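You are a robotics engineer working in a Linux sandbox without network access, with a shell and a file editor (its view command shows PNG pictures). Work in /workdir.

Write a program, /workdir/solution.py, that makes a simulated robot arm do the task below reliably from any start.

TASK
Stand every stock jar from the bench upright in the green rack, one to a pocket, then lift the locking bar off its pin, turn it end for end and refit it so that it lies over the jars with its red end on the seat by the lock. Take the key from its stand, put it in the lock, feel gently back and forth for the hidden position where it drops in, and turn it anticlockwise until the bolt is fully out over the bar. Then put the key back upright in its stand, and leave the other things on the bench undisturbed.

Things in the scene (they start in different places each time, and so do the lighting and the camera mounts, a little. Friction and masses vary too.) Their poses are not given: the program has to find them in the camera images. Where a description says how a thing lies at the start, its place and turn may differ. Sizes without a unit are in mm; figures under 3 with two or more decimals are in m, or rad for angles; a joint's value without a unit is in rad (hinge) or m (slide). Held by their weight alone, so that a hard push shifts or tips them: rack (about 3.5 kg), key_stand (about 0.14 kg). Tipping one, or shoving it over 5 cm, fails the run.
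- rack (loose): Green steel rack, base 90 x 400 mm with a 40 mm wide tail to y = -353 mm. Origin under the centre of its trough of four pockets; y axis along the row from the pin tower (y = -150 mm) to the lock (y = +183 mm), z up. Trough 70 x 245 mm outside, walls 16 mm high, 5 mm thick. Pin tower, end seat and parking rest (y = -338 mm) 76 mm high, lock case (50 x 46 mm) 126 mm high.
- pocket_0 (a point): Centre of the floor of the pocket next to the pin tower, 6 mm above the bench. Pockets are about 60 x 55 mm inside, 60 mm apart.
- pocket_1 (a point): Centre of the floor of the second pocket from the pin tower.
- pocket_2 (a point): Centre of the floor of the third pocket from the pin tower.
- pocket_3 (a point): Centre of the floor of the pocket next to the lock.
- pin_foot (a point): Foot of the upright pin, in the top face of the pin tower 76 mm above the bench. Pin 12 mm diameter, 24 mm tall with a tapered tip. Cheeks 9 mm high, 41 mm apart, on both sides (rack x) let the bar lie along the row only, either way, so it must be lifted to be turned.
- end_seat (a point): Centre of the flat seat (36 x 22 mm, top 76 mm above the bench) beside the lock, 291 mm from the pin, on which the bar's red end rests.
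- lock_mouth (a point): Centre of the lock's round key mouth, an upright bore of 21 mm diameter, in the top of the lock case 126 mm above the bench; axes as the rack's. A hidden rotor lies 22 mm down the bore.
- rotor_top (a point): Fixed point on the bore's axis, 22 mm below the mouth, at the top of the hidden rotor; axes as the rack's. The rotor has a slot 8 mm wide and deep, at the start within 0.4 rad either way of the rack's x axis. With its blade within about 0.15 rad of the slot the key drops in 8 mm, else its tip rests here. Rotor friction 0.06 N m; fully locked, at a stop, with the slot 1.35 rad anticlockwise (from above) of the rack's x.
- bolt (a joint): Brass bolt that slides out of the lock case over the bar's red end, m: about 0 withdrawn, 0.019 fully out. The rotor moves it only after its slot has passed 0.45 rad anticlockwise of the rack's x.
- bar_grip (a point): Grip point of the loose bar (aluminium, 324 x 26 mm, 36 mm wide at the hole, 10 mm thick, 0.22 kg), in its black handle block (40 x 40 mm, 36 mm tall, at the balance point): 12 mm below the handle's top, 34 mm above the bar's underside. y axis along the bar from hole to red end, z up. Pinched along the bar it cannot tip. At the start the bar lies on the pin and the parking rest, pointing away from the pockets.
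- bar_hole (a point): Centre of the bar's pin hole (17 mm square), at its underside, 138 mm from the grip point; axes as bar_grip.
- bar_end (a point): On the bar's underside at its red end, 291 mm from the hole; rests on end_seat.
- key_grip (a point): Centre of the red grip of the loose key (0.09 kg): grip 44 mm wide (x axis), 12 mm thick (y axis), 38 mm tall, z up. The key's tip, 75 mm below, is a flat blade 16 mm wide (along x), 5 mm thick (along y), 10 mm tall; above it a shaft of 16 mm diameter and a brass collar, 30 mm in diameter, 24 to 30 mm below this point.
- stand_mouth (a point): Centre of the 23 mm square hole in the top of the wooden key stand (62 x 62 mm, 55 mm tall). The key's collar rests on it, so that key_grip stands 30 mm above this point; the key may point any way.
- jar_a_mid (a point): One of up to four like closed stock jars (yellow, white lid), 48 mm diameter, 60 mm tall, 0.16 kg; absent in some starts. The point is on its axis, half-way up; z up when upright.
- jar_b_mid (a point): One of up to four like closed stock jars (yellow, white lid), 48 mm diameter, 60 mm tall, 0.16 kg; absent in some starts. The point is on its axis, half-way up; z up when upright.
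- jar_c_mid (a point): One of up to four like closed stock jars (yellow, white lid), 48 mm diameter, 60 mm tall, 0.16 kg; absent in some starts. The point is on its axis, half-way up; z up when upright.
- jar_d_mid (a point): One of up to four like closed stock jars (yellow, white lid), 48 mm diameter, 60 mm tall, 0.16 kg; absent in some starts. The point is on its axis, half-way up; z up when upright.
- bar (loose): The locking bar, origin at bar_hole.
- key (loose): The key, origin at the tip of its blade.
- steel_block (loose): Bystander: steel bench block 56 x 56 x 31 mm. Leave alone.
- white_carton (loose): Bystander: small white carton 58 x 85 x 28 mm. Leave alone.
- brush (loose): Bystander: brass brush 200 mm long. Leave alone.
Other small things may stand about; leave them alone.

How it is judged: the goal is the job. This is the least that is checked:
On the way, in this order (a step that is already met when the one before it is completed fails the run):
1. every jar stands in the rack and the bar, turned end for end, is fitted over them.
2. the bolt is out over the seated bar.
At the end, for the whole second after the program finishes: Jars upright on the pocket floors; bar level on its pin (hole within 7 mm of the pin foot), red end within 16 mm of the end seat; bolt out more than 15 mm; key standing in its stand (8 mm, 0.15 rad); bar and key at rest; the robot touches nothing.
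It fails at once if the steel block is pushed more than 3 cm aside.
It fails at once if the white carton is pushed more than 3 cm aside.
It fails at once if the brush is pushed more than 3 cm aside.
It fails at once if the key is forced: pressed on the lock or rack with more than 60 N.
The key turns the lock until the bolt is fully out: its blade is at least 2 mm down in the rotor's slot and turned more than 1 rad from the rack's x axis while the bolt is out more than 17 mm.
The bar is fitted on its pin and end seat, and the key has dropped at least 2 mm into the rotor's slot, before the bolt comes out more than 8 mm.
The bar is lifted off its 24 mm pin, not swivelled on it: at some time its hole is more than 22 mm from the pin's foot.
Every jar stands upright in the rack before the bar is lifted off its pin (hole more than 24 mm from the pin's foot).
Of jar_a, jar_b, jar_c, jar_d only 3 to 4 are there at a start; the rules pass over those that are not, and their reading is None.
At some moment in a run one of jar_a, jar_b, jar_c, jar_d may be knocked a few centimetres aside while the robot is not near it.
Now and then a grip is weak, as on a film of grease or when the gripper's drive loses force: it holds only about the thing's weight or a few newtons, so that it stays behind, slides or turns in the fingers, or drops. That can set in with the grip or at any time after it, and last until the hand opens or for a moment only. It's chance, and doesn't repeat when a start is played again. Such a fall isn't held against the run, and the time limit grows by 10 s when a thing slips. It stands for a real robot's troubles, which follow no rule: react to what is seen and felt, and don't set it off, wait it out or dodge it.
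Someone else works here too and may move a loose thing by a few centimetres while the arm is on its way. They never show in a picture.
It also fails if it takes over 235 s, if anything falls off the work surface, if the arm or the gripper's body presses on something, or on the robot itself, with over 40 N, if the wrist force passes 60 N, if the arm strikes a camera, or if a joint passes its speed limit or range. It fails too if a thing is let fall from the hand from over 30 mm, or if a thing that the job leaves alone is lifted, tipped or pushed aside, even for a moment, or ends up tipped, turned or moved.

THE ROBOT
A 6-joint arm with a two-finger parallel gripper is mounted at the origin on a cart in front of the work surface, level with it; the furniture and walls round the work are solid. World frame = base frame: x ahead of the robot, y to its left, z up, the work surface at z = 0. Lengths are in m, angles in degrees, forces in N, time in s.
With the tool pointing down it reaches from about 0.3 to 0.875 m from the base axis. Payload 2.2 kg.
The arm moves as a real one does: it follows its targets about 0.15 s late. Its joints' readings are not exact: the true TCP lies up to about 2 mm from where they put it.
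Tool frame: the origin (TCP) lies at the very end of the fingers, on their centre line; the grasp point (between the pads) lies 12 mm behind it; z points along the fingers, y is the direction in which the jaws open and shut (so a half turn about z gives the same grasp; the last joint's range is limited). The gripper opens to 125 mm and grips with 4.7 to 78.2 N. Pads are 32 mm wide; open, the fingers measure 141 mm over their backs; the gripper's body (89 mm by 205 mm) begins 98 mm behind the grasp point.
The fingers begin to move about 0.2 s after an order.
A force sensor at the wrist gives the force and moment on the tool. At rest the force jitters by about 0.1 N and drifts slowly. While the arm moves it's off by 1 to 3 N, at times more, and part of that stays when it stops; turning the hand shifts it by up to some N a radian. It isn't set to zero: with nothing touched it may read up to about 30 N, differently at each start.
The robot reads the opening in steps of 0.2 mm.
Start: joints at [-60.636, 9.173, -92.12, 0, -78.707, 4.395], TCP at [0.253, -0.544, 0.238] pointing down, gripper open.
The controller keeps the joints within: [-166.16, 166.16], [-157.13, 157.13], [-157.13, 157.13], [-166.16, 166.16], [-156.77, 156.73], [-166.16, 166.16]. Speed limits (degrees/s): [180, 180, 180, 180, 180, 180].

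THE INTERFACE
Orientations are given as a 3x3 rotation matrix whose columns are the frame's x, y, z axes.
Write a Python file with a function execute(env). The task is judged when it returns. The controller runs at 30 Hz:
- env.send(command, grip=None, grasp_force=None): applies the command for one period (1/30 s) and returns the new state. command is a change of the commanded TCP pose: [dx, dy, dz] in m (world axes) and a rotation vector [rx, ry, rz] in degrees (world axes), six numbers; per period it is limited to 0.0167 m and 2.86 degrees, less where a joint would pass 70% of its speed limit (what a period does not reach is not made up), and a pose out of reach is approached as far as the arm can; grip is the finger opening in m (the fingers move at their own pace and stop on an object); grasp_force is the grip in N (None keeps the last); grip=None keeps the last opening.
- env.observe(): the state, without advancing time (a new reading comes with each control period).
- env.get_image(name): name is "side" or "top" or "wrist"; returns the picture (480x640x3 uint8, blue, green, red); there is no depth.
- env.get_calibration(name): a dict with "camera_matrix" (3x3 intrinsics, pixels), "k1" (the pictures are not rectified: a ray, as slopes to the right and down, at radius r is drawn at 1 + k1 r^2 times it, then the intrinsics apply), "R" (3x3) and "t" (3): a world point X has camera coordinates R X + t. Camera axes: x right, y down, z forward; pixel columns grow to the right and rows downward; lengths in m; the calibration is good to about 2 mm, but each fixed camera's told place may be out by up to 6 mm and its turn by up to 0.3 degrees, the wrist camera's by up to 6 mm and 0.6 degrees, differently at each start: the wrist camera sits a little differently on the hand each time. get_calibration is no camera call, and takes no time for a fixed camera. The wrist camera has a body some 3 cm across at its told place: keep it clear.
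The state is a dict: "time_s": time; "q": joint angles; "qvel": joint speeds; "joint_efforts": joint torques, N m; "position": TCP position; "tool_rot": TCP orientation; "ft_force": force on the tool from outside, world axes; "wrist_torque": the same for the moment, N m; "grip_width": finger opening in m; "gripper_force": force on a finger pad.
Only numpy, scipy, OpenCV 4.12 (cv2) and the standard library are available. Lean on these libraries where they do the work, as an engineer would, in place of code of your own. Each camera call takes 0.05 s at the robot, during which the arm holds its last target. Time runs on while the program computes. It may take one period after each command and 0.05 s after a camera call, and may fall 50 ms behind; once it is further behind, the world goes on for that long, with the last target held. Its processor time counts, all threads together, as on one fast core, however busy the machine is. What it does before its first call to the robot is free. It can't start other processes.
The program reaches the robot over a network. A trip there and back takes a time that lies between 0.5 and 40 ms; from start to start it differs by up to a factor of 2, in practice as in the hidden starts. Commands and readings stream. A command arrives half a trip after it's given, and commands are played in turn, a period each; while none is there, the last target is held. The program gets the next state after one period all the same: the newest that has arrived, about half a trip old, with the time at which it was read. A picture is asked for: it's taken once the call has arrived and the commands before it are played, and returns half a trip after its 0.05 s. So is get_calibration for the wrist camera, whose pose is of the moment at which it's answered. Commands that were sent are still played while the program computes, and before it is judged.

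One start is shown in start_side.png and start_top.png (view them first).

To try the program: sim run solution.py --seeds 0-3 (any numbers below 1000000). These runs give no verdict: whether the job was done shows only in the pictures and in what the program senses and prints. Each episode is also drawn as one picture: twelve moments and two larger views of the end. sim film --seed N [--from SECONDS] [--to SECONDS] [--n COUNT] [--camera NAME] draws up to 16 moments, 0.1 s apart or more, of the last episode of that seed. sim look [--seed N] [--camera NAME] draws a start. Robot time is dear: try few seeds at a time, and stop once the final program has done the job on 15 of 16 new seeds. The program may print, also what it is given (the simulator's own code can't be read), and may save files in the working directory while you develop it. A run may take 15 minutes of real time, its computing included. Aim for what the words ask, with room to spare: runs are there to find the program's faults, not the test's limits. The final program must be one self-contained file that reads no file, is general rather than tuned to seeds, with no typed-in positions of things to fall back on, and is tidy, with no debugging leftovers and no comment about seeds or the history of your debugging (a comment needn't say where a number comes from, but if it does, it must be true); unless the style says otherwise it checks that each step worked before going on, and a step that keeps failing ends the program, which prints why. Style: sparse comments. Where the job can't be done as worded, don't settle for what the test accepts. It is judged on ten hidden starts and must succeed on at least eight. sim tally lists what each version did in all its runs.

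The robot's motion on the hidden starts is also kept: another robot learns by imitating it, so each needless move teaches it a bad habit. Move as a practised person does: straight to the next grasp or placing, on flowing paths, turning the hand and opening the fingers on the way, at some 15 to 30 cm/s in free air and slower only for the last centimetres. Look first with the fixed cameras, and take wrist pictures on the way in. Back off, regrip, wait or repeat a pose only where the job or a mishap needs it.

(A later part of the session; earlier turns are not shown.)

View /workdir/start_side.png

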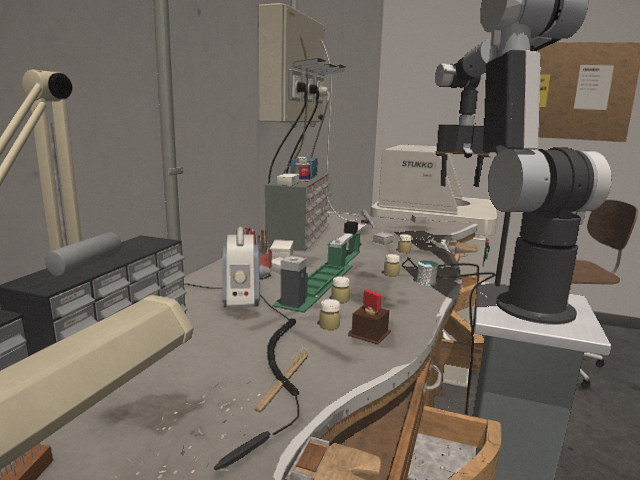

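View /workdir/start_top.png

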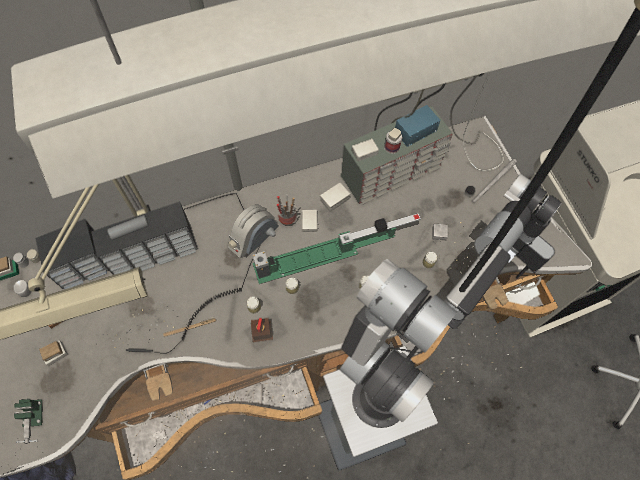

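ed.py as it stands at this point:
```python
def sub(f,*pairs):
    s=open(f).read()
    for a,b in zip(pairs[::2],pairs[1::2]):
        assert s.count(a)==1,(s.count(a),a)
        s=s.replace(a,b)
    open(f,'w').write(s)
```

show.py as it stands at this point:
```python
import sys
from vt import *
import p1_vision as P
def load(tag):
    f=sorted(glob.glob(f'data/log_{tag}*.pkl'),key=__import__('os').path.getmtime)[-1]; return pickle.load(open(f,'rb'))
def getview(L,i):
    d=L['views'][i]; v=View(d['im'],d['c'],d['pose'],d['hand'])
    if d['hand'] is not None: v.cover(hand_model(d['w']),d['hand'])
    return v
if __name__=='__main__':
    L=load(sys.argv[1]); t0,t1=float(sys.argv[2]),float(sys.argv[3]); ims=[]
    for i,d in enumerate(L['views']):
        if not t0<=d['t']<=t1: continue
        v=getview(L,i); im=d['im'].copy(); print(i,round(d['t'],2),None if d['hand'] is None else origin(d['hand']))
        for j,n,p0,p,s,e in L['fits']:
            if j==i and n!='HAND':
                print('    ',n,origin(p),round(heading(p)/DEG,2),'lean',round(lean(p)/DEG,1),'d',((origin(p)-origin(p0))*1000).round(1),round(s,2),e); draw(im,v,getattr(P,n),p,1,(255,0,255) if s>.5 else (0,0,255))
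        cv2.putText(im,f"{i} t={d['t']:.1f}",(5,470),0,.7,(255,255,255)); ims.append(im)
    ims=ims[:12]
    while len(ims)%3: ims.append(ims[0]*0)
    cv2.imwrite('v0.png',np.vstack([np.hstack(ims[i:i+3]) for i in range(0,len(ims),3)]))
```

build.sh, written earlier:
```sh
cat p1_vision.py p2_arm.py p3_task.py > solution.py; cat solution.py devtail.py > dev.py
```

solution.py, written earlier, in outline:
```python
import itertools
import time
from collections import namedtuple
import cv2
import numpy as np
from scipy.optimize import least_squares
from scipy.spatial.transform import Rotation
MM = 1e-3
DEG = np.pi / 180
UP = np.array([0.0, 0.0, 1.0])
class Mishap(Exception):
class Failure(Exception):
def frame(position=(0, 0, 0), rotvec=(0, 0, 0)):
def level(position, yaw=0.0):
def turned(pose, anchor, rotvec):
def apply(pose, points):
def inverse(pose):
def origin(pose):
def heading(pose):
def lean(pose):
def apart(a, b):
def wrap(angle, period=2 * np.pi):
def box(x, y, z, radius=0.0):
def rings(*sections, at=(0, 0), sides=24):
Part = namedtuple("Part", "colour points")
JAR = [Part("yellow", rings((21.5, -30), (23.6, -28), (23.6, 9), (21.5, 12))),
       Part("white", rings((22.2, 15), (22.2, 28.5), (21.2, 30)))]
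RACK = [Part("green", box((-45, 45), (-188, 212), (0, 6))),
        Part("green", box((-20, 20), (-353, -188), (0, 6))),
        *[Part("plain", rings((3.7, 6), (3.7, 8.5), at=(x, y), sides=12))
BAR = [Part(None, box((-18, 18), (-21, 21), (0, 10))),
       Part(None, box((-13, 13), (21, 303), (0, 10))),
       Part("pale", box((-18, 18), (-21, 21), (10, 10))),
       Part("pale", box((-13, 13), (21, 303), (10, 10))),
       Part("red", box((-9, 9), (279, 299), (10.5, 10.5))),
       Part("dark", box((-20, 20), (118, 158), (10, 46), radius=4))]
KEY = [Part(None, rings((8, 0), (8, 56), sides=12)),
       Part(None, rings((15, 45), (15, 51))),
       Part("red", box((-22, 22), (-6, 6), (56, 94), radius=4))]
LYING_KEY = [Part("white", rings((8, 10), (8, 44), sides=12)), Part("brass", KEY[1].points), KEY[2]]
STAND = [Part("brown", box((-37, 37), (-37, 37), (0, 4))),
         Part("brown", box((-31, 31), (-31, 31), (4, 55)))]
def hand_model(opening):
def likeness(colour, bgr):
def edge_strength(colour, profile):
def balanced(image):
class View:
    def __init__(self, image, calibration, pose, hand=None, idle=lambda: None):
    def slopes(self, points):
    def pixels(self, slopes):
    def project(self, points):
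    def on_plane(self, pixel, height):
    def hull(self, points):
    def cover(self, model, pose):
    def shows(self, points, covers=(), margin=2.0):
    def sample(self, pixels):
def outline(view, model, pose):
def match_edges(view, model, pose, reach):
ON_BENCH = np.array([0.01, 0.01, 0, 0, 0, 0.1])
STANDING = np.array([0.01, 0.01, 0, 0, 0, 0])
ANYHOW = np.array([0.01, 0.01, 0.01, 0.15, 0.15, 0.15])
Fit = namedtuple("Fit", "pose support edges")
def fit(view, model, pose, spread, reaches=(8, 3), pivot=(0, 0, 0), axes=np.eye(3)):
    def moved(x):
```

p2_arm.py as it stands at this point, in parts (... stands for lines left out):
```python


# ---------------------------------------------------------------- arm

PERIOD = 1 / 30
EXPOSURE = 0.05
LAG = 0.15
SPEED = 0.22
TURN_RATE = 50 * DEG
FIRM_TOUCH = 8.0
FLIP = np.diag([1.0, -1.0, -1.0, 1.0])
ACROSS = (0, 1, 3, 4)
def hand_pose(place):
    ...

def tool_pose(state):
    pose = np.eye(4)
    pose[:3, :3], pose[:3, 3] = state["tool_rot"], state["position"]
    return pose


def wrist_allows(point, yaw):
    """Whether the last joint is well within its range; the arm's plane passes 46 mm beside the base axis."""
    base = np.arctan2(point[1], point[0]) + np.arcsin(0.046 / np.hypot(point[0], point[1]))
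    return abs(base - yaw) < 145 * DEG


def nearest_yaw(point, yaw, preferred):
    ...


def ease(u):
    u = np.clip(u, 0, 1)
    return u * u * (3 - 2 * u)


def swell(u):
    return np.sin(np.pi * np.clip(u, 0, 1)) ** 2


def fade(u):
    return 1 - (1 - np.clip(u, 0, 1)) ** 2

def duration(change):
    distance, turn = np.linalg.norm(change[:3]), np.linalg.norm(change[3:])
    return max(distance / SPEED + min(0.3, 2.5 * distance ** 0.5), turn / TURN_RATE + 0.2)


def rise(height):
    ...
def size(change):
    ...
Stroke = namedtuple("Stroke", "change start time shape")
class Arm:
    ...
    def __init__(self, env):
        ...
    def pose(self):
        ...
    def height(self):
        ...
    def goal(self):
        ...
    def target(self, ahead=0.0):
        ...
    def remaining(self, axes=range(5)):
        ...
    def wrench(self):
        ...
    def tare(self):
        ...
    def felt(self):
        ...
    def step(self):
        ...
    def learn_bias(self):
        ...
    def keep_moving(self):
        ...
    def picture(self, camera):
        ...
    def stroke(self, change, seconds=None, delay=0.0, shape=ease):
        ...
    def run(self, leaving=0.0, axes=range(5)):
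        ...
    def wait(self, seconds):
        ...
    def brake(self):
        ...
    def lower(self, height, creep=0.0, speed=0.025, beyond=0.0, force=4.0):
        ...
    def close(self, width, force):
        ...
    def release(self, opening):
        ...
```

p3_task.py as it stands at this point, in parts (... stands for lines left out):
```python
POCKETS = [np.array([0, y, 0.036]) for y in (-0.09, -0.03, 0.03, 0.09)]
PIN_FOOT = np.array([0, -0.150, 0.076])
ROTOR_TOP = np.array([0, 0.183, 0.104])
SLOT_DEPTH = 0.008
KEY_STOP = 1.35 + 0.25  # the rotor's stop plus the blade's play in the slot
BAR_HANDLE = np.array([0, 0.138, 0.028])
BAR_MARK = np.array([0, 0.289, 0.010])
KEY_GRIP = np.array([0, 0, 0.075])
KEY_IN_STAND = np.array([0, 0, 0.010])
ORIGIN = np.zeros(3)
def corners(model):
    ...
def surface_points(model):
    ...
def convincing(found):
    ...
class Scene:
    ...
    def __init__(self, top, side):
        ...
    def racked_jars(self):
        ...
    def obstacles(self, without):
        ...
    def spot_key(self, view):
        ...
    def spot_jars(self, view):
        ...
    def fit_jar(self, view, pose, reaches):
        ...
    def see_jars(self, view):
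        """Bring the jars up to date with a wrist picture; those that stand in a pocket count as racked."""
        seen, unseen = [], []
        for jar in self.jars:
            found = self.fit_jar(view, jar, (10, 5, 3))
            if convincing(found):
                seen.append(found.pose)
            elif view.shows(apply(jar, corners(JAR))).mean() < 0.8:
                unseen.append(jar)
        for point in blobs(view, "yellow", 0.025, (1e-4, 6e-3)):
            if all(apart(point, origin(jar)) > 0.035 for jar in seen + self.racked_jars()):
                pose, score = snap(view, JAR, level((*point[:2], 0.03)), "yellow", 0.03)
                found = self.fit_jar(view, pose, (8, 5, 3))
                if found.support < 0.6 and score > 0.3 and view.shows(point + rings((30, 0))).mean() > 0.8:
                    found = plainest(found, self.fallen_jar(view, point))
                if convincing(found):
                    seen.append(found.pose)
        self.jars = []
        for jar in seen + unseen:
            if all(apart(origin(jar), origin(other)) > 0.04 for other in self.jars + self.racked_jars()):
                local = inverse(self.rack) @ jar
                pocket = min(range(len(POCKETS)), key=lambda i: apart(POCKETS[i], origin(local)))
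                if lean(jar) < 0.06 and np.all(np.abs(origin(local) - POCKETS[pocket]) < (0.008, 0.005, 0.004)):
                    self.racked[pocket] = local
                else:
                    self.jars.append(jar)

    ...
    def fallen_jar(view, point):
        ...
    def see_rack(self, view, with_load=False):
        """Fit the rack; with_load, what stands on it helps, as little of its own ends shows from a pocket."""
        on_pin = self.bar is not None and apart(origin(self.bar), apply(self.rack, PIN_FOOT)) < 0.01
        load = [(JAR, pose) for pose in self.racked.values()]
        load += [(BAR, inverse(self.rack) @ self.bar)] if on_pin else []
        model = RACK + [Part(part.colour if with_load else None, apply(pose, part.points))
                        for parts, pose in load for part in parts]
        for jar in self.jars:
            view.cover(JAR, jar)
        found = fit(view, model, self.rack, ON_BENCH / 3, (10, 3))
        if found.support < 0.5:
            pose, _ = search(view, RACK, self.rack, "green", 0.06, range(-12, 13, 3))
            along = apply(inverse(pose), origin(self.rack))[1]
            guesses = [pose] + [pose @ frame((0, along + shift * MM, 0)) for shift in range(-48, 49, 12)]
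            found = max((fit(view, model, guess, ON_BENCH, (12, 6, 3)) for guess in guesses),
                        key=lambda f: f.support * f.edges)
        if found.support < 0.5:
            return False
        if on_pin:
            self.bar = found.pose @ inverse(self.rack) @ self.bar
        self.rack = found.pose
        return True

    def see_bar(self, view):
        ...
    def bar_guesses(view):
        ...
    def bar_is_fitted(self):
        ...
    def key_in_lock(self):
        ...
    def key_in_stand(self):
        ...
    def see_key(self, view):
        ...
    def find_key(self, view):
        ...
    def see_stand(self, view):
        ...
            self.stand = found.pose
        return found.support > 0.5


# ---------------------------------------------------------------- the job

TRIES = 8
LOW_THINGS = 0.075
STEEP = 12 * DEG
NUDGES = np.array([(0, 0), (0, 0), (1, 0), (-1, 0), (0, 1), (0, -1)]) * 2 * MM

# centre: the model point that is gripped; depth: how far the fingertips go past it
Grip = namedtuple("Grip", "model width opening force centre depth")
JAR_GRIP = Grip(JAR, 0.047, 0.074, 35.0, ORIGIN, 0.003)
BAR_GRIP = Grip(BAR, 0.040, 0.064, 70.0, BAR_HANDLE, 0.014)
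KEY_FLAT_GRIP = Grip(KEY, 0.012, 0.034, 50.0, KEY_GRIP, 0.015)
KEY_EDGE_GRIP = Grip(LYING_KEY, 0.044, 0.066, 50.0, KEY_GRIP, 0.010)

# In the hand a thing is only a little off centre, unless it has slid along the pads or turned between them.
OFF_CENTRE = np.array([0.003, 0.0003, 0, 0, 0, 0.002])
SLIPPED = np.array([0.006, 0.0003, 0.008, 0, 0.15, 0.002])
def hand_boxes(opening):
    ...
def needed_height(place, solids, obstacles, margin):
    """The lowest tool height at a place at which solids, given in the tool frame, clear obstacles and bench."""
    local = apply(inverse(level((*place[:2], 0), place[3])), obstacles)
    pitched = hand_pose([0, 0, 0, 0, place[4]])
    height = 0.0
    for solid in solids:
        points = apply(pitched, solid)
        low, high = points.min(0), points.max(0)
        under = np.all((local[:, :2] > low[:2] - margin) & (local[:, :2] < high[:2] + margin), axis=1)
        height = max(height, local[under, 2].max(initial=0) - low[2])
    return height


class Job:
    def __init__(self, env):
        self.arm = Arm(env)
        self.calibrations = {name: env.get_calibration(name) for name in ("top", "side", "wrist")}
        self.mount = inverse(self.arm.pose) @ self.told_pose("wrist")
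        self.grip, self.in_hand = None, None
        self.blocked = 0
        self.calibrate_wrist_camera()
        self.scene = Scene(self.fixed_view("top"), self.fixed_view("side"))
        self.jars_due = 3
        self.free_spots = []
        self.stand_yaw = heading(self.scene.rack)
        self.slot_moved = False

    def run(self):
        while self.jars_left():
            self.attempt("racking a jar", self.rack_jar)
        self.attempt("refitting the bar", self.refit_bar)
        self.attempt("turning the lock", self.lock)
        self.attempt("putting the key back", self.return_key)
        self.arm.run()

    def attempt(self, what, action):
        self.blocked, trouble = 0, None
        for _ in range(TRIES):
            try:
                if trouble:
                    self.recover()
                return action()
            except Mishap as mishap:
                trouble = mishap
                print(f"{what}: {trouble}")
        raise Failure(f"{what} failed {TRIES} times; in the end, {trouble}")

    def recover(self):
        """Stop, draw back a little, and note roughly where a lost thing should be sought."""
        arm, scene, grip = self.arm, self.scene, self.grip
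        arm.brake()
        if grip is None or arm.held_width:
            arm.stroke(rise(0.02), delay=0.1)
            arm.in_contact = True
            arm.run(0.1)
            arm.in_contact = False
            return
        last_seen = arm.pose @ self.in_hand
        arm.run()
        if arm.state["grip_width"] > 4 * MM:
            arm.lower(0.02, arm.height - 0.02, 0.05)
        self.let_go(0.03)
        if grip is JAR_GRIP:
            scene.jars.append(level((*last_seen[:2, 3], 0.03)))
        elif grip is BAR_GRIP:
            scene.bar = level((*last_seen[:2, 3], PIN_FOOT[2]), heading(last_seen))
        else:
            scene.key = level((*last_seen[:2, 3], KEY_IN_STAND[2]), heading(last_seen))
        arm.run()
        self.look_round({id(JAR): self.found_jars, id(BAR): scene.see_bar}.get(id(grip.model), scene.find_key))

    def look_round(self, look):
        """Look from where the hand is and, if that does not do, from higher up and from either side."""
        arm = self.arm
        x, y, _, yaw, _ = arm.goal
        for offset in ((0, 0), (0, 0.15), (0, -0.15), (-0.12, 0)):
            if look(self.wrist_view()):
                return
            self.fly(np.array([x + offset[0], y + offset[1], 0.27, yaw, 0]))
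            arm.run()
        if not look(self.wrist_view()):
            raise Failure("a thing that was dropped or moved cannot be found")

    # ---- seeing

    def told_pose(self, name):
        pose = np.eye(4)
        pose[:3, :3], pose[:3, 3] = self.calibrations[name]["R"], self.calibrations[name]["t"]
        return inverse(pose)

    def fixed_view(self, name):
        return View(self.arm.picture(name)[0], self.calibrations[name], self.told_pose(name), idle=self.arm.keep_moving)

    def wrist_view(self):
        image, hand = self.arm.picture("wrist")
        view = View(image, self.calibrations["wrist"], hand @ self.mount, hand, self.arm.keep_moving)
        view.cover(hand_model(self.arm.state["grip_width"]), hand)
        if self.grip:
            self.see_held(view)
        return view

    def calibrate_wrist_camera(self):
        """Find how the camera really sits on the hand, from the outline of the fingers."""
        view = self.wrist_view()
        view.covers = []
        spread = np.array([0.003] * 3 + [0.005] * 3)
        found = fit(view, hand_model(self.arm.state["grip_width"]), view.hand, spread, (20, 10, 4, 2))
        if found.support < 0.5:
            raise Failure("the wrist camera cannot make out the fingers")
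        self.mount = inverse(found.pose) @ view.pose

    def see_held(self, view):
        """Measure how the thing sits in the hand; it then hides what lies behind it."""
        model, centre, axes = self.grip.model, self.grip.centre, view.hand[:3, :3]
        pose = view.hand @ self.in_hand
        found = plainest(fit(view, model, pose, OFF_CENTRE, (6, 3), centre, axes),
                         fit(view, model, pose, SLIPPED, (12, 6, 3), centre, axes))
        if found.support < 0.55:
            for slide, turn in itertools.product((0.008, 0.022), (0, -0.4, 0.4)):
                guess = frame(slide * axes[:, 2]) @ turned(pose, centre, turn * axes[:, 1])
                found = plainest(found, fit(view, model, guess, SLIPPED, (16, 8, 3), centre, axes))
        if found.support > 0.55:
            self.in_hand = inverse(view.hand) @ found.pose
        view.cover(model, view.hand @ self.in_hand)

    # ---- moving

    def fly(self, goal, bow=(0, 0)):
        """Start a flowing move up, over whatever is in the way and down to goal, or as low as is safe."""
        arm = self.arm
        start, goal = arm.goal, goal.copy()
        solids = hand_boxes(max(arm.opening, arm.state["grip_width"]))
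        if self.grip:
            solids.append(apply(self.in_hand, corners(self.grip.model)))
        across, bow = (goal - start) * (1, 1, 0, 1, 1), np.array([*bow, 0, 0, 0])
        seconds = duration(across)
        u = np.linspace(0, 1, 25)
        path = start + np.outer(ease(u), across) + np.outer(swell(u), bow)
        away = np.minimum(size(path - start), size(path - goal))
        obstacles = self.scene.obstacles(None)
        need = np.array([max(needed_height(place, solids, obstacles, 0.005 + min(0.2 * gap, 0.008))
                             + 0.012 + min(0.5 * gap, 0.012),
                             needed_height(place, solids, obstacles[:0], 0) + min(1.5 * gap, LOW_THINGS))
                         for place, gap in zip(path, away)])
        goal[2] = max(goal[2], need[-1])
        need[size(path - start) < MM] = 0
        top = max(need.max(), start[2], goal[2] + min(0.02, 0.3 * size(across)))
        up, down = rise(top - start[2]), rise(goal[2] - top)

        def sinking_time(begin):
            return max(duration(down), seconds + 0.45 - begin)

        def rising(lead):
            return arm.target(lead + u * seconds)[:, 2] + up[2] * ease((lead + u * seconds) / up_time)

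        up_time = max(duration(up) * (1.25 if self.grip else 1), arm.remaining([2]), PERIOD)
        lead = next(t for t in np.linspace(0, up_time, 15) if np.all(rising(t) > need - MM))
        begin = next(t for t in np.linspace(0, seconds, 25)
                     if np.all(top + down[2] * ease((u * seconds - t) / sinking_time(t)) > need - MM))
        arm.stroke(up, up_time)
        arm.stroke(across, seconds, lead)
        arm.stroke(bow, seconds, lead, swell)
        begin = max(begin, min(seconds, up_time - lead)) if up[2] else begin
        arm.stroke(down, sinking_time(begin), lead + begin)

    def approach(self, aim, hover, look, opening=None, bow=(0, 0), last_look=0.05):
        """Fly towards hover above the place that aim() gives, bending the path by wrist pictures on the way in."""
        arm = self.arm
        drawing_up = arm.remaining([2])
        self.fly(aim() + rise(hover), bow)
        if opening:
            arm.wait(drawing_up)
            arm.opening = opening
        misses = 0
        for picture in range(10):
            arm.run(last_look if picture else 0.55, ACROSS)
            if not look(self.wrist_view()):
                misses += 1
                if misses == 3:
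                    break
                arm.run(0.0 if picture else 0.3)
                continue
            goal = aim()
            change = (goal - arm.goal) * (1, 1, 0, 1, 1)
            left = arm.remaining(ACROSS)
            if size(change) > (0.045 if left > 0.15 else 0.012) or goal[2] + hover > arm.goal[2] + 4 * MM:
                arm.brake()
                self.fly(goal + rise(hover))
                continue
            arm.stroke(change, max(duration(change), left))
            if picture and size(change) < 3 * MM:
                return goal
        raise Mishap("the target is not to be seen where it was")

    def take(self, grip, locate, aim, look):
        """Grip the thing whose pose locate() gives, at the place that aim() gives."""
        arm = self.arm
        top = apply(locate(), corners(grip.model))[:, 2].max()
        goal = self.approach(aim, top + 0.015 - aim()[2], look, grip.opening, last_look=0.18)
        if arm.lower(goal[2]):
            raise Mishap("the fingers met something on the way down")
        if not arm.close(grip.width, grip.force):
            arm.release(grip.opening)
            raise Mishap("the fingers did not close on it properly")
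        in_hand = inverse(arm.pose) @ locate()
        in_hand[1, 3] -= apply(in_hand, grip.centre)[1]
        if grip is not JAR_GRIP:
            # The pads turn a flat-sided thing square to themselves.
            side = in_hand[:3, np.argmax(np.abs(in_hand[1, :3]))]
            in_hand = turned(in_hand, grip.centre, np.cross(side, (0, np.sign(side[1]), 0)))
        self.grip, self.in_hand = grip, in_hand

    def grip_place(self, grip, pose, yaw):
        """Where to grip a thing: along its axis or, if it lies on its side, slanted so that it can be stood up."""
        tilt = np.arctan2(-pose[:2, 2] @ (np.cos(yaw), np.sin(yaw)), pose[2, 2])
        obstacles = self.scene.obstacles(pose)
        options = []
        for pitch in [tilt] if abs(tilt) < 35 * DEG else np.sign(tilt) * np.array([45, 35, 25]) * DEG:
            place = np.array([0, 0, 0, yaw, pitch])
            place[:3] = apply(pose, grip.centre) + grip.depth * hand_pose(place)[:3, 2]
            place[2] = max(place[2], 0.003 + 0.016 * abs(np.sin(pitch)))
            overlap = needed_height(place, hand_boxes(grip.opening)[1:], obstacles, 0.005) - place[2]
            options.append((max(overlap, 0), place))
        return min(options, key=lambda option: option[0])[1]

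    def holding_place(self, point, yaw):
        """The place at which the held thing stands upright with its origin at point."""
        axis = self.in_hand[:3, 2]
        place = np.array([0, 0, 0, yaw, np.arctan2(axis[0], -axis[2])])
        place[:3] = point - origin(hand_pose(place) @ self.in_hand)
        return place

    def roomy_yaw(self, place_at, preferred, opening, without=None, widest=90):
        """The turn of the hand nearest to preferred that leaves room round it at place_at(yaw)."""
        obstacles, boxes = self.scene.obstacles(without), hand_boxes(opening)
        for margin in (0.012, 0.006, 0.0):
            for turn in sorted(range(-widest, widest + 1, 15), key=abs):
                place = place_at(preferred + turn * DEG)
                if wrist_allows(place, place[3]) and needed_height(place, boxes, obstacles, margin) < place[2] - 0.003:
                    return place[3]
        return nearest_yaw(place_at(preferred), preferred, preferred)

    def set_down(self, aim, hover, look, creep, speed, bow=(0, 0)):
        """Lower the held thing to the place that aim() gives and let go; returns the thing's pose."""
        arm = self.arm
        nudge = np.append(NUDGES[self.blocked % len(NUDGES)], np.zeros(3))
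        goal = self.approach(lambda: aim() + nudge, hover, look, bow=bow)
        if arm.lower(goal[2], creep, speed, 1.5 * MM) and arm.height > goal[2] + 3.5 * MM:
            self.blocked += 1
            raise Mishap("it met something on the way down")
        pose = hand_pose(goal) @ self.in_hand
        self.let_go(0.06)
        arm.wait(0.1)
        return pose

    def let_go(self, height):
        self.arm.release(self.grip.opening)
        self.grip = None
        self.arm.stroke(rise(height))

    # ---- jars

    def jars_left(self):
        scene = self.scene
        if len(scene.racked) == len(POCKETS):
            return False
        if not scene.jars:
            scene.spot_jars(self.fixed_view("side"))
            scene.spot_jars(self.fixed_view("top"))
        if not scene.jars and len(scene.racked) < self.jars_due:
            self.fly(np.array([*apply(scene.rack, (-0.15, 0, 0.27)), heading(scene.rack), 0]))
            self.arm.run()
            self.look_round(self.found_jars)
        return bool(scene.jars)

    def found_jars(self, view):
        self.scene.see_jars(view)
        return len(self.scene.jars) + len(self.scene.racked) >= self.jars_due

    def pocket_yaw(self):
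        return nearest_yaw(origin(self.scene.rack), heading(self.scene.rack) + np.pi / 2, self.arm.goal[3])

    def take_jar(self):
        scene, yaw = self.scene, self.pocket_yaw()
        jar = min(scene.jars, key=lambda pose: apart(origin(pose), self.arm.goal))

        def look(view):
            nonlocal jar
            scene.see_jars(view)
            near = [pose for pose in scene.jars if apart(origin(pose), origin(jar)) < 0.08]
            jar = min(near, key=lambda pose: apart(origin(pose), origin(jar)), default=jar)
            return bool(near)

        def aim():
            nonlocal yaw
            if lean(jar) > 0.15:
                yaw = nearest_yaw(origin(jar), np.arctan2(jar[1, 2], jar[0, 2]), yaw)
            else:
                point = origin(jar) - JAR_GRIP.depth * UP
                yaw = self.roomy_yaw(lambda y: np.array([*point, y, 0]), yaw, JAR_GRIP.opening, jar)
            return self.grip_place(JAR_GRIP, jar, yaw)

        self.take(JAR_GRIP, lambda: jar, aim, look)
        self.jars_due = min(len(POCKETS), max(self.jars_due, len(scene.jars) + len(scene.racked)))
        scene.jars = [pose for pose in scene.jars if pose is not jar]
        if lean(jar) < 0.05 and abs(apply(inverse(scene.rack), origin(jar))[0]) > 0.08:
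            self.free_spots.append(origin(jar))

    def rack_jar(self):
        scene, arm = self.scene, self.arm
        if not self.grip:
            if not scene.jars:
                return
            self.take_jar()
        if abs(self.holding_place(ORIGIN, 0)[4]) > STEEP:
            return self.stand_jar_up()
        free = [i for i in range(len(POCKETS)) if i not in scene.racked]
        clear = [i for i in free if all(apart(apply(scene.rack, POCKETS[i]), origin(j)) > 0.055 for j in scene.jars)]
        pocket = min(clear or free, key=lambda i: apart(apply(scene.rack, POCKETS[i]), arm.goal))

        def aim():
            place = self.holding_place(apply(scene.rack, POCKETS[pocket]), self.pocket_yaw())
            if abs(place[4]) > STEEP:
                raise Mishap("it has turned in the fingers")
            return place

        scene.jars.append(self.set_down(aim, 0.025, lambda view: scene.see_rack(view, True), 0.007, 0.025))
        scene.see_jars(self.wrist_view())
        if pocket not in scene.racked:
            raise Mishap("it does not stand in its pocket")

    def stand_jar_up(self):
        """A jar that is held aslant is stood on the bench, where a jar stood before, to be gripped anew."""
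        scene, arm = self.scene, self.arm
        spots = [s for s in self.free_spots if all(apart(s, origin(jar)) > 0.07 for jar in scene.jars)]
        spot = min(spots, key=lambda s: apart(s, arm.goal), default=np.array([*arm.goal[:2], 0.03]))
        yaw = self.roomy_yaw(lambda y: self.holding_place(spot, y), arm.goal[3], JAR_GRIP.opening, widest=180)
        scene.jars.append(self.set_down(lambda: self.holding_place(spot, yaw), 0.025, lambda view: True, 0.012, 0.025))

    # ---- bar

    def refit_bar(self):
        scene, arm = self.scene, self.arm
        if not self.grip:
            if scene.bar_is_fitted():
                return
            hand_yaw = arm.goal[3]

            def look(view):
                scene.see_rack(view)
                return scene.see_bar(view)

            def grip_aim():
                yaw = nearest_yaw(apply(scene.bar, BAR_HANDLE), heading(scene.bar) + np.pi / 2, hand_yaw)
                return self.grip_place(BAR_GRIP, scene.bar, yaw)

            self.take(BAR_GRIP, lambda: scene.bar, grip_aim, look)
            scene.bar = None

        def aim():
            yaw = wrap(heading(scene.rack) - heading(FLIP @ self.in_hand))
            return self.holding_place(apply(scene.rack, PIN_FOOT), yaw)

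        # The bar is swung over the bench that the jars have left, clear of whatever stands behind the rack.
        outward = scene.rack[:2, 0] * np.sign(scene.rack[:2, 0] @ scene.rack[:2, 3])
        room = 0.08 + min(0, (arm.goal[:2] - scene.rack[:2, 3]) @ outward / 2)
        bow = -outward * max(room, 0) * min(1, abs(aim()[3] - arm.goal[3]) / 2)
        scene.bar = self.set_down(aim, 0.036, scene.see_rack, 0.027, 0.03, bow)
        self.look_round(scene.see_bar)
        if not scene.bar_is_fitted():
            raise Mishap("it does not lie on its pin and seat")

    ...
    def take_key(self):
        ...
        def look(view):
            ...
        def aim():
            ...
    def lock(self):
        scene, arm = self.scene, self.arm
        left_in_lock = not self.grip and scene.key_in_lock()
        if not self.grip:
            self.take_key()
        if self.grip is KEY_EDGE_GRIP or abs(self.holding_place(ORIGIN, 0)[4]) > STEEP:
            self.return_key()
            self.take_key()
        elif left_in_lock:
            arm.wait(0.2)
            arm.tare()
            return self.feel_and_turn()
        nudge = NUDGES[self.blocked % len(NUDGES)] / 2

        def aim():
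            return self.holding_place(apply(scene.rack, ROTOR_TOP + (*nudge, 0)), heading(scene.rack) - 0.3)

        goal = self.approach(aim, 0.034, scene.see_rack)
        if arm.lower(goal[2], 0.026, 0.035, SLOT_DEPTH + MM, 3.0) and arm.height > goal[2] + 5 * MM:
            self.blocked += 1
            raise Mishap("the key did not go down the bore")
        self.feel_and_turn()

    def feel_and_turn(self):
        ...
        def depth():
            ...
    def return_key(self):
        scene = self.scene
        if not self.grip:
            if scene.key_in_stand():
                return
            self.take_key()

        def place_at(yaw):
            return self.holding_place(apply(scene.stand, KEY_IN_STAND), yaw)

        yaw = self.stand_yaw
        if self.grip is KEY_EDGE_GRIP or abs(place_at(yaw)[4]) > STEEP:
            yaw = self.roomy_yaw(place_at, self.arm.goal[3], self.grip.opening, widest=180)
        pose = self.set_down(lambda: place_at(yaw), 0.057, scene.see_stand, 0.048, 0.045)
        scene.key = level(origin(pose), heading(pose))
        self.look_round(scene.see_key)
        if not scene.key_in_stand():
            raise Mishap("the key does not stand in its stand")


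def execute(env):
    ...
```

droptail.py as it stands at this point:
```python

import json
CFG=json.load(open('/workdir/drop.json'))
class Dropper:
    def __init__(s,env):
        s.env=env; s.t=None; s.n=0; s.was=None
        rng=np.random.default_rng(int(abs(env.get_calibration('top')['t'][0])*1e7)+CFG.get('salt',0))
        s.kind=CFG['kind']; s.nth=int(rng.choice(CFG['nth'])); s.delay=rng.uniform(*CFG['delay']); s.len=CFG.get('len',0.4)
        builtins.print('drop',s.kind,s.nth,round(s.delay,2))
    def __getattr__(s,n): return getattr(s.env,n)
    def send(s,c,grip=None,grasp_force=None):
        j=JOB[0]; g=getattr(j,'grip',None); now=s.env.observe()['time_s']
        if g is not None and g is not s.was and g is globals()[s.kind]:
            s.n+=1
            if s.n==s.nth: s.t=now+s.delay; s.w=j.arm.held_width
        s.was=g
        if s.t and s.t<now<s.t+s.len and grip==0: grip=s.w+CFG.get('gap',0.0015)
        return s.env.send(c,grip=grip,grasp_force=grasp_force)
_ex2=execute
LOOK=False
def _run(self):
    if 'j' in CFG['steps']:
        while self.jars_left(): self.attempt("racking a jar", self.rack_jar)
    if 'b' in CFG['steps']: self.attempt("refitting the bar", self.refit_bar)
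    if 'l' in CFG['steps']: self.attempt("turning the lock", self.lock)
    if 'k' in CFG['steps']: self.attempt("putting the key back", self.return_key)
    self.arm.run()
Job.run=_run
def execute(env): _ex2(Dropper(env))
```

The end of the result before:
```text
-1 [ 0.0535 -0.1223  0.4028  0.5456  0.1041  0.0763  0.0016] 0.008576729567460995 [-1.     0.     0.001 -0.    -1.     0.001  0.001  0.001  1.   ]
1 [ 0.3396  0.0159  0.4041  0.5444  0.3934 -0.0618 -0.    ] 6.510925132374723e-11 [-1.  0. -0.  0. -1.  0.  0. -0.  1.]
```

```bash
cd /workdir; python3 - <<'E'
from ed import sub
s=open('p2_arm.py').read()
a=s.index('def wrist_allows'); b=s.index('def ease')
s=s[:a]+'''def arm_allows(place):
    """Whether the arm takes up a place comfortably, well within the ranges of its joints."""
    pose = hand_pose(place)
    x, y, z = apply(pose, (0, 0, -TOOL_LENGTH)) - SHOULDER_HEIGHT * UP
    radius = np.hypot(x, y)
    if radius < 0.29 or (abs(place[4]) > 0.3 and not 0.33 < radius < 0.68):
        return False
    base, span = np.arctan2(y, x) + np.arcsin(SIDE_OFFSET / radius), np.hypot(radius, z)
    bend = np.arccos(min(1, (span ** 2 + FOREARM ** 2 - UPPER_ARM ** 2) / (2 * span * FOREARM)))
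    forearm = Rotation.from_euler("ZY", (base, np.arctan2(radius, z) + bend))
    wrist = forearm.inv() * Rotation.from_matrix(pose[:3, :3]) * Rotation.from_euler("z", np.pi)
    q4, q5, q6 = np.abs(wrist.as_euler("ZYZ", degrees=True))
    return q4 < 130 and 20 < q5 < 145 and q6 < 148 and abs(base - place[3]) < np.pi


def nearest_yaw(point, yaw, preferred):
    """Of the two equal grips at yaw, the one nearer to preferred among those that the last joint allows."""
    return min(wrap(yaw, np.pi) + np.pi * np.arange(-1, 2),
               key=lambda y: (not arm_allows([*point[:3], y, 0]), abs(y - preferred)))


'''+s[b:]
open('p2_arm.py','w').write(s)
sub('p2_arm.py','PERIOD = 1 / 30\n','SHOULDER_HEIGHT, UPPER_ARM, FOREARM, TOOL_LENGTH, SIDE_OFFSET = 0.340, 0.404, 0.544, 0.393, 0.046\nPERIOD = 1 / 30\n',
'turn = np.linalg.norm(change[:3]), np.linalg.norm(change[3:])','turn = np.linalg.norm(change[:3]), np.hypot(change[3], 1.5 * change[4])',
'''def swell(u):
    return np.sin(np.pi * np.clip(u, 0, 1)) ** 2''','''def swell(u):
    return 4 * ease(u) * (1 - ease(u))''')
s=open('p3_task.py').read()
def rep(a,b,new):
    global s
    i=s.index(a); j=s.index(b,i); s=s[:i]+new+s[j:]
rep('    def run(self):','    # ---- seeing','''    def run(self):
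        while self.jars_left():
            self.attempt("racking a jar", self.rack_jar, self.glance_at_jars)
        self.attempt("refitting the bar", self.refit_bar, self.scene.see_bar)
        self.attempt("turning the lock", self.lock, self.scene.see_key)
        self.attempt("putting the key back", self.return_key, self.scene.see_key)
        self.arm.run()

    def attempt(self, what, action, look):
        """Carry out a step; after a mishap, find its thing again with look and go on from there."""
        self.blocked, trouble = 0, None
        for _ in range(TRIES):
            try:
                if trouble:
                    self.recover(look)
                return action()
            except Mishap as mishap:
                trouble = mishap
                print(f"{what}: {trouble}")
        raise Failure(f"{what} failed {TRIES} times; in the end, {trouble}")

    def recover(self, look):
        arm, scene, grip = self.arm, self.scene, self.grip
        arm.brake()
        if grip is None or arm.held_width:
            arm.in_contact = True
            arm.stroke(rise(0.03), delay=0.1)
            arm.run()
            arm.in_contact = False
        else:
            last_seen = arm.pose @ self.in_hand
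            arm.run(0.1)
            if arm.state["grip_width"] > 4 * MM:
                arm.wait(0.3)
            if arm.state["grip_width"] > 4 * MM:
                arm.lower(0.02, arm.height - 0.02, 0.05)
            self.let_go(0.03)
            x, y, _ = origin(last_seen)
            if grip.model is JAR:
                scene.jars.append(level((x, y, 0.03)))
            elif grip.model is BAR:
                scene.bar = level((x, y, PIN_FOOT[2]), heading(last_seen))
            else:
                scene.key = level((x, y, KEY_IN_STAND[2]), heading(last_seen))
            arm.run(0.1)
        if not self.grip:
            self.look_round(look, arm.goal)

    def look_round(self, look, centre):
        """Look from where the hand is and, if that does not do, from high above several points round centre."""
        for offset in ((0, 0), (0, 0.16), (0, -0.16), (-0.1, 0), (0, 0.32), (0, -0.32)):
            if look(self.wrist_view()):
                return
            point = np.array([*(centre[:2] + offset), 0.27])
            if within_reach(point):
                self.fly(np.array([*point, nearest_yaw(point, self.arm.goal[3], self.arm.goal[3]), 0]))
                self.arm.run()
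        if not look(self.wrist_view()):
            raise Failure("a thing that was dropped or moved cannot be found")

''')
rep('    def fly(','        goal[2] = max(goal[2], need[-1])','''    def route(self, goal, bow):
        """Places along a bowed path from the last goal to this one, and the height that each of them needs."""
        arm = self.arm
        solids = hand_boxes(max(arm.opening, arm.state["grip_width"]))
        if self.grip:
            solids.append(apply(self.in_hand, corners(self.grip.model)))
        start, obstacles = arm.goal, self.scene.obstacles(None)
        path = start + np.outer(ease(ALONG), goal - start) + np.outer(swell(ALONG), (*bow, 0, 0, 0))
        away = np.minimum(size(path - start), size(path - goal))
        need = [max(needed_height(place, solids, obstacles, 0.005 + min(0.2 * gap, 0.008))
                    + 0.012 + min(0.5 * gap, 0.012),
                    needed_height(place, solids, obstacles[:0], 0) + min(1.5 * gap, LOW_THINGS))
                for place, gap in zip(path, away)]
        arm.keep_moving()
        return path, np.array(need)

    def fly(self, goal, bows=((0, 0),)):
        """Start a flowing move up, over whatever is in the way and down to goal, or as low as is safe.

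        Of several sideways bows it takes the one that keeps the load lowest for the least detour.
        """
        arm = self.arm
        start, goal, u = arm.goal, goal.copy(), ALONG
        bow, path, need = min(((bow, *self.route(goal, bow)) for bow in bows),
                              key=lambda route: route[2].mean() + 0.15 * np.hypot(*route[0]))
        across, bow = (goal - start) * (1, 1, 0, 1, 1), np.array([*bow, 0, 0, 0])
        seconds = duration(across) + np.linalg.norm(bow)
''')
s=s.replace('opening=None, bow=(0, 0), last_look','opening=None, bows=((0, 0),), last_look').replace('self.fly(aim() + rise(hover), bow)','self.fly(aim() + rise(hover), bows)')
s=s.replace('creep, speed, bow=(0, 0)):','creep, speed, bows=((0, 0),)):').replace('look, bow=bow)','look, bows=bows)')
s=s.replace('LOW_THINGS = 0.075\n','LOW_THINGS = 0.07\nTURNING_RADIUS = 0.52\nALONG = np.linspace(0, 1, 21)\n').replace('STEEP = 12 * DEG\n','STEEP, TOO_STEEP = 12 * DEG, 70 * DEG\n')
rep('    def grip_place(','    def holding_place','''    def grip_place(self, grip, pose, yaw):
        """Where to grip a thing: along its axis or, if it lies on its side, as slanted as there is room for."""
        tilt = np.arctan2(-pose[:2, 2] @ (np.cos(yaw), np.sin(yaw)), pose[2, 2])
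        pitches = [tilt] if abs(tilt) < 35 * DEG else np.sign(tilt) * np.array([45, 35, 25]) * DEG
        for pitch in (*pitches, 0.0):
            place = np.array([0, 0, 0, yaw, pitch])
            place[:3] = apply(pose, grip.centre) + grip.depth * hand_pose(place)[:3, 2]
            place[2] = max(place[2], 0.003 + 0.016 * abs(np.sin(pitch)))
            if abs(pitch) < STEEP or self.has_room(place, hand_boxes(grip.opening)[1:], self.scene.obstacles(pose), 0.008):
                return place

    @staticmethod
    def has_room(place, solids, obstacles, margin):
        return arm_allows(place) and needed_height(place, solids, obstacles, margin) < place[2] - 0.002

''')
rep('    def roomy_yaw(','    def set_down','''    def roomy_yaw(self, place_at, preferred, opening, without=None, widest=90):
        """The turn of the hand nearest to preferred that leaves room round it at place_at(yaw), if there is one."""
        obstacles, boxes = self.scene.obstacles(without), hand_boxes(opening)
        for margin in (0.012, 0.006, 0.0):
            for turn in sorted(range(-widest, widest + 1, 15), key=abs):
                if self.has_room(place_at(preferred + turn * DEG), boxes, obstacles, margin):
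                    return preferred + turn * DEG
            self.arm.keep_moving()
        return None

    def slant(self):
        return abs(self.holding_place(ORIGIN, 0)[4])

    def put_aside(self):
        """Put a thing that is held aslant where a jar stood, to be gripped anew; returns its pose.

        A jar is stood up if the hand can tilt that far. Otherwise the thing is laid down turned
        across the arm, where a slanted grip will reach it.
        """
        arm, scene = self.arm, self.scene
        spots = [s for s in self.free_spots if all(apart(s, origin(jar)) > 0.08 for jar in scene.jars)]
        spots = sorted(spots, key=lambda s: apart(s, arm.goal)) + [np.array([*arm.goal[:2], 0.03])]
        for spot in spots if self.grip.model is JAR and self.slant() < TOO_STEEP else []:
            yaw = self.roomy_yaw(lambda y: self.holding_place(spot, y), arm.goal[3], self.grip.opening, widest=180)
            if yaw is not None:
                return self.set_down(lambda: self.holding_place(spot, yaw), 0.025, lambda view: True, 0.012, 0.025)
        spot = max(spots[:-1] or spots, key=lambda s: np.hypot(*(scene.obstacles(None) - s)[:, :2].T).min())
        yaw = nearest_yaw(spot, np.arctan2(spot[1], spot[0]) + np.pi / 2, arm.goal[3])
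        axis = self.in_hand[:3, 2]
        place = np.array([*spot[:2], 0, yaw, wrap(np.arctan2(axis[2], axis[0]), np.pi)])
        place[2] = -apply(hand_pose(place) @ self.in_hand, corners(self.grip.model))[:, 2].min()
        return self.set_down(lambda: place, 0.025, lambda view: True, 0.015, 0.025)

''')
rep('        if not scene.jars and len(scene.racked) < self.jars_due:','    def pocket_yaw','''        if not scene.jars and len(scene.racked) < self.jars_due:
            centre = np.mean(self.free_spots + [origin(scene.rack)], axis=0)
            self.look_round(lambda view: self.glance_at_jars(view) and scene.jars, centre)
        return bool(scene.jars)

    def glance_at_jars(self, view):
        """A jar that is not in this picture can wait until the others are done."""
        self.scene.see_jars(view)
        return True

''')
rep('    def take_jar(','    # ---- bar','''    def take_jar(self):
        scene, yaw = self.scene, self.pocket_yaw()
        jar = min(scene.jars, key=lambda pose: apart(origin(pose), self.arm.goal))
        fallen = lean(jar) > 35 * DEG
        grip = JAR_SIDE_GRIP if fallen else JAR_GRIP

        def look(view):
            nonlocal jar
            scene.see_jars(view)
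            near = [pose for pose in scene.jars if apart(origin(pose), origin(jar)) < 0.08]
            jar = min(near, key=lambda pose: apart(origin(pose), origin(jar)), default=jar)
            if fallen != (lean(jar) > 35 * DEG):
                raise Mishap("it does not stand as it seemed to")
            return bool(near)

        def aim():
            nonlocal yaw
            if lean(jar) > 0.15:
                yaw = nearest_yaw(origin(jar), np.arctan2(jar[1, 2], jar[0, 2]), yaw)
            else:
                point = origin(jar) - grip.depth * UP
                roomy = self.roomy_yaw(lambda y: np.array([*point, y, 0]), yaw, grip.opening, jar)
                yaw = yaw if roomy is None else roomy
            return self.grip_place(grip, jar, yaw)

        self.take(grip, lambda: jar, aim, look)
        scene.jars = [pose for pose in scene.jars if pose is not jar]
        self.jars_due = max(self.jars_due, len(scene.racked) + 1)
        if lean(jar) < 0.05 and np.hypot(*(scene.obstacles(None) - origin(jar))[:, :2].T).min() > 0.04:
            self.free_spots.append(origin(jar))

    def rack_jar(self):
        scene, arm = self.scene, self.arm
        while not self.grip or self.slant() > STEEP:
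            if self.grip:
                scene.jars.append(self.put_aside())
                scene.see_jars(self.wrist_view())
            if not scene.jars:
                return
            self.take_jar()
        free = [i for i in range(len(POCKETS)) if i not in scene.racked]
        clear = [i for i in free if all(apart(apply(scene.rack, POCKETS[i]), origin(j)) > 0.055 for j in scene.jars)]
        pocket = min(clear or free, key=lambda i: apart(apply(scene.rack, POCKETS[i]), arm.goal))

        def aim():
            if self.slant() > STEEP:
                raise Mishap("it has turned in the fingers")
            return self.holding_place(apply(scene.rack, POCKETS[pocket]), self.pocket_yaw())

        # A jar from beyond either end is taken round the bar or the lock rather than high over it.
        x, y, _ = apply(inverse(scene.rack), arm.goal[:3])
        side = scene.rack[:2, 0] * (1 if x > 0.03 else -1)
        bows = [side * bow for bow in ((0, 0.04, 0.08, 0.12) if abs(y) > 0.18 else (0,))
                if not bow or np.hypot(*(arm.goal[:2] + side * bow)) < 0.66]
        scene.jars.append(self.set_down(aim, 0.025, lambda view: scene.see_rack(view, True), 0.007, 0.025, bows))
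        scene.see_jars(self.wrist_view())
        if pocket not in scene.racked:
            raise Mishap("it does not stand in its pocket")

''')
rep('        # The bar is swung','        if not scene.bar_is_fitted():\n            raise','''        # The bar is swung round at a moderate reach, clear of whatever stands at the back of the bench.
        middle = (aim() + arm.goal)[:2] / 2
        pull = max(0, 1 - TURNING_RADIUS / np.hypot(*middle)) * min(1, abs(aim()[3] - arm.goal[3]) / 2)
        scene.bar = self.set_down(aim, 0.036, scene.see_rack, 0.027, 0.03, [-pull * middle])
        self.look_round(scene.see_bar, arm.goal)
''')
open('p3_task.py','w').write(s)
sub('p3_task.py','BAR_GRIP = ','JAR_SIDE_GRIP = JAR_GRIP._replace(depth=0.012)\nBAR_GRIP = ',
'if grip is not JAR_GRIP:','if grip.model is not JAR:',
'self.look_round(scene.see_key)','self.look_round(scene.see_key, self.arm.goal)',
'''if found.support < 0.6 and score > 0.3 and view.shows(point + rings((30, 0))).mean() > 0.8:
                    found = plainest(found, self.fallen_jar(view, point))''','''middle = likeness("yellow", view.sample(view.project(point + rings((12, 0)))[None])).mean()
                if found.support < 0.6 and middle > 0.7 and view.shows(point + rings((30, 0))).mean() > 0.8:
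                    found = plainest(found, self.fallen_jar(view, point))''',
'pose, score = snap(view, JAR, level((*point[:2], 0.03)), "yellow", 0.03)','pose, _ = snap(view, JAR, level((*point[:2], 0.03)), "yellow", 0.03)',
'''        if found.support < 0.5:
            return False
        if on_pin:''','''        if found.support < 0.5:
            return with_load and self.see_rack(view)
        if on_pin:''',
'''        left_in_lock = not self.grip and scene.key_in_lock()
        if not self.grip:
            self.take_key()
        if self.grip is KEY_EDGE_GRIP or abs(self.holding_place(ORIGIN, 0)[4]) > STEEP:
            self.return_key()
            self.take_key()
        elif left_in_lock:''','''        left_in_lock = not self.grip and scene.key_in_lock()
        if not self.grip:
            self.take_key()
        if self.grip is KEY_EDGE_GRIP or self.slant() > STEEP:
            self.return_key()
            self.take_key()
        elif left_in_lock:''',
'''            self.take_key()

        def place_at(yaw):''','''            self.take_key()
        if self.slant() > TOO_STEEP:
            scene.key = self.put_aside()
            self.look_round(scene.see_key, self.arm.goal)
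            self.take_key()

        def place_at(yaw):''',
'''        if self.grip is KEY_EDGE_GRIP or abs(place_at(yaw)[4]) > STEEP:
            yaw = self.roomy_yaw(place_at, self.arm.goal[3], self.grip.opening, widest=180)
''','''        if self.grip is KEY_EDGE_GRIP or self.slant() > STEEP:
            yaw = self.roomy_yaw(place_at, self.arm.goal[3], self.grip.opening, widest=180)
            if yaw is None:
                raise Failure("there is no room to stand the key up with a slanted hand")
''')
sub('droptail.py','self.rack_jar)','self.rack_jar, self.glance_at_jars)','self.refit_bar)','self.refit_bar, self.scene.see_bar)','self.lock)','self.lock, self.scene.see_key)','self.return_key)','self.return_key, self.scene.see_key)')
E
sh build.sh; python3 - <<'E'
from solution import *
import pickle,glob
from show import load,getview
for tag,ids in (('0.2350',(5,6,7,9)),('0.2092',(9,))):
  L=load(tag)
  for i in ids:
    d=L['views'][i]; v=View(d['im'],d['c'],d['pose'],d['hand']); v.cover(hand_model(d['w']),d['hand'])
    sc=Scene.__new__(Scene); sc.rack=[f[3] for f in L['fits'] if f[1]=='RACK'][0]; sc.jars=[]; sc.racked={}
    t=time.process_time(); sc.see_jars(v); print(tag,i,[(origin(j).round(4),j[:3,2].round(2)) for j in sc.jars],time.process_time()-t)
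print([arm_allows([.5,0,.03,y*DEG,0]) for y in (-170,-140,0,140,150,170)])
E
sim run drop.py --seeds 12-13
```

```text
0.2350 5 [] 0.26548999799999984
0.2350 6 [(array([ 0.3598, -0.163 ,  0.0412]), array([-0.22, -0.12,  0.97]))] 0.23056937099999986
0.2350 7 [(array([ 0.3643, -0.1518,  0.0607]), array([-0.91,  0.04,  0.42])), (array([0.4169, 0.0329, 0.03  ]), array([0., 0., 1.]))] 0.2712894389999998
0.2350 9 [(array([ 0.4841, -0.2235,  0.03  ]), array([0., 0., 1.])), (array([ 0.3523, -0.1603,  0.0256]), array([-1.  , -0.02,  0.07])), (array([0.4167, 0.0327, 0.03  ]), array([0., 0., 1.]))] 0.24268688700000007
0.2092 9 [(array([ 0.5002, -0.3872,  0.0194]), array([-0.17, -0.98, -0.06]))] 0.23452354899999994
[np.False_, np.True_, np.True_, np.True_, np.True_, np.False_]
seed 12: stopped at 17.41 s: the arm or the gripper's body pressed on something with over 40 N (gripper body/arm wrist3 on parts_cabinet_red_c19) (17.41 s, 0.3 s of it while the program computed)
  peaks (forces smoothed over 0.04 s; joint_speed as a share of its limit): {'wrist_N': 41.58, 'joint_speed': 0.47}; upsets: ['jar_a knocked at 13.1 s']
  printed:
    drop JAR_GRIP 1 0.83
    [4.6] racking a jar: it slipped from the fingers
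    [17.3] racking a jar: the hand bumped into something
seed 13: ran (24.45 s, 0.21 s of it while the program computed)
  peaks (forces smoothed over 0.04 s; joint_speed as a share of its limit): {'wrist_N': 8.83, 'joint_speed': 0.31}; upsets: ['jar_b was moved 32 mm at 8.8 s']
  printed:
    drop JAR_GRIP 1 0.8
    [3.0] racking a jar: it slipped from the fingers
    [5.7] racking a jar: it slipped from the fingers
    [23.1] done: jars racked, bar fitted, lock turned to its stop, key back in its stand
    jars {0: array([0.7, 0.1]), 2: array([0.7, 0.1]), 1: array([0.9, 0.2])} bar [-0. -0.  0.] key [ 0.  0. 10.]
    log 0.2350_0.5904
seed 12 drawn, picture: /workdir/pics/film_31_12.png
seed 13 drawn, picture: /workdir/pics/film_31_13.png
2 run
```

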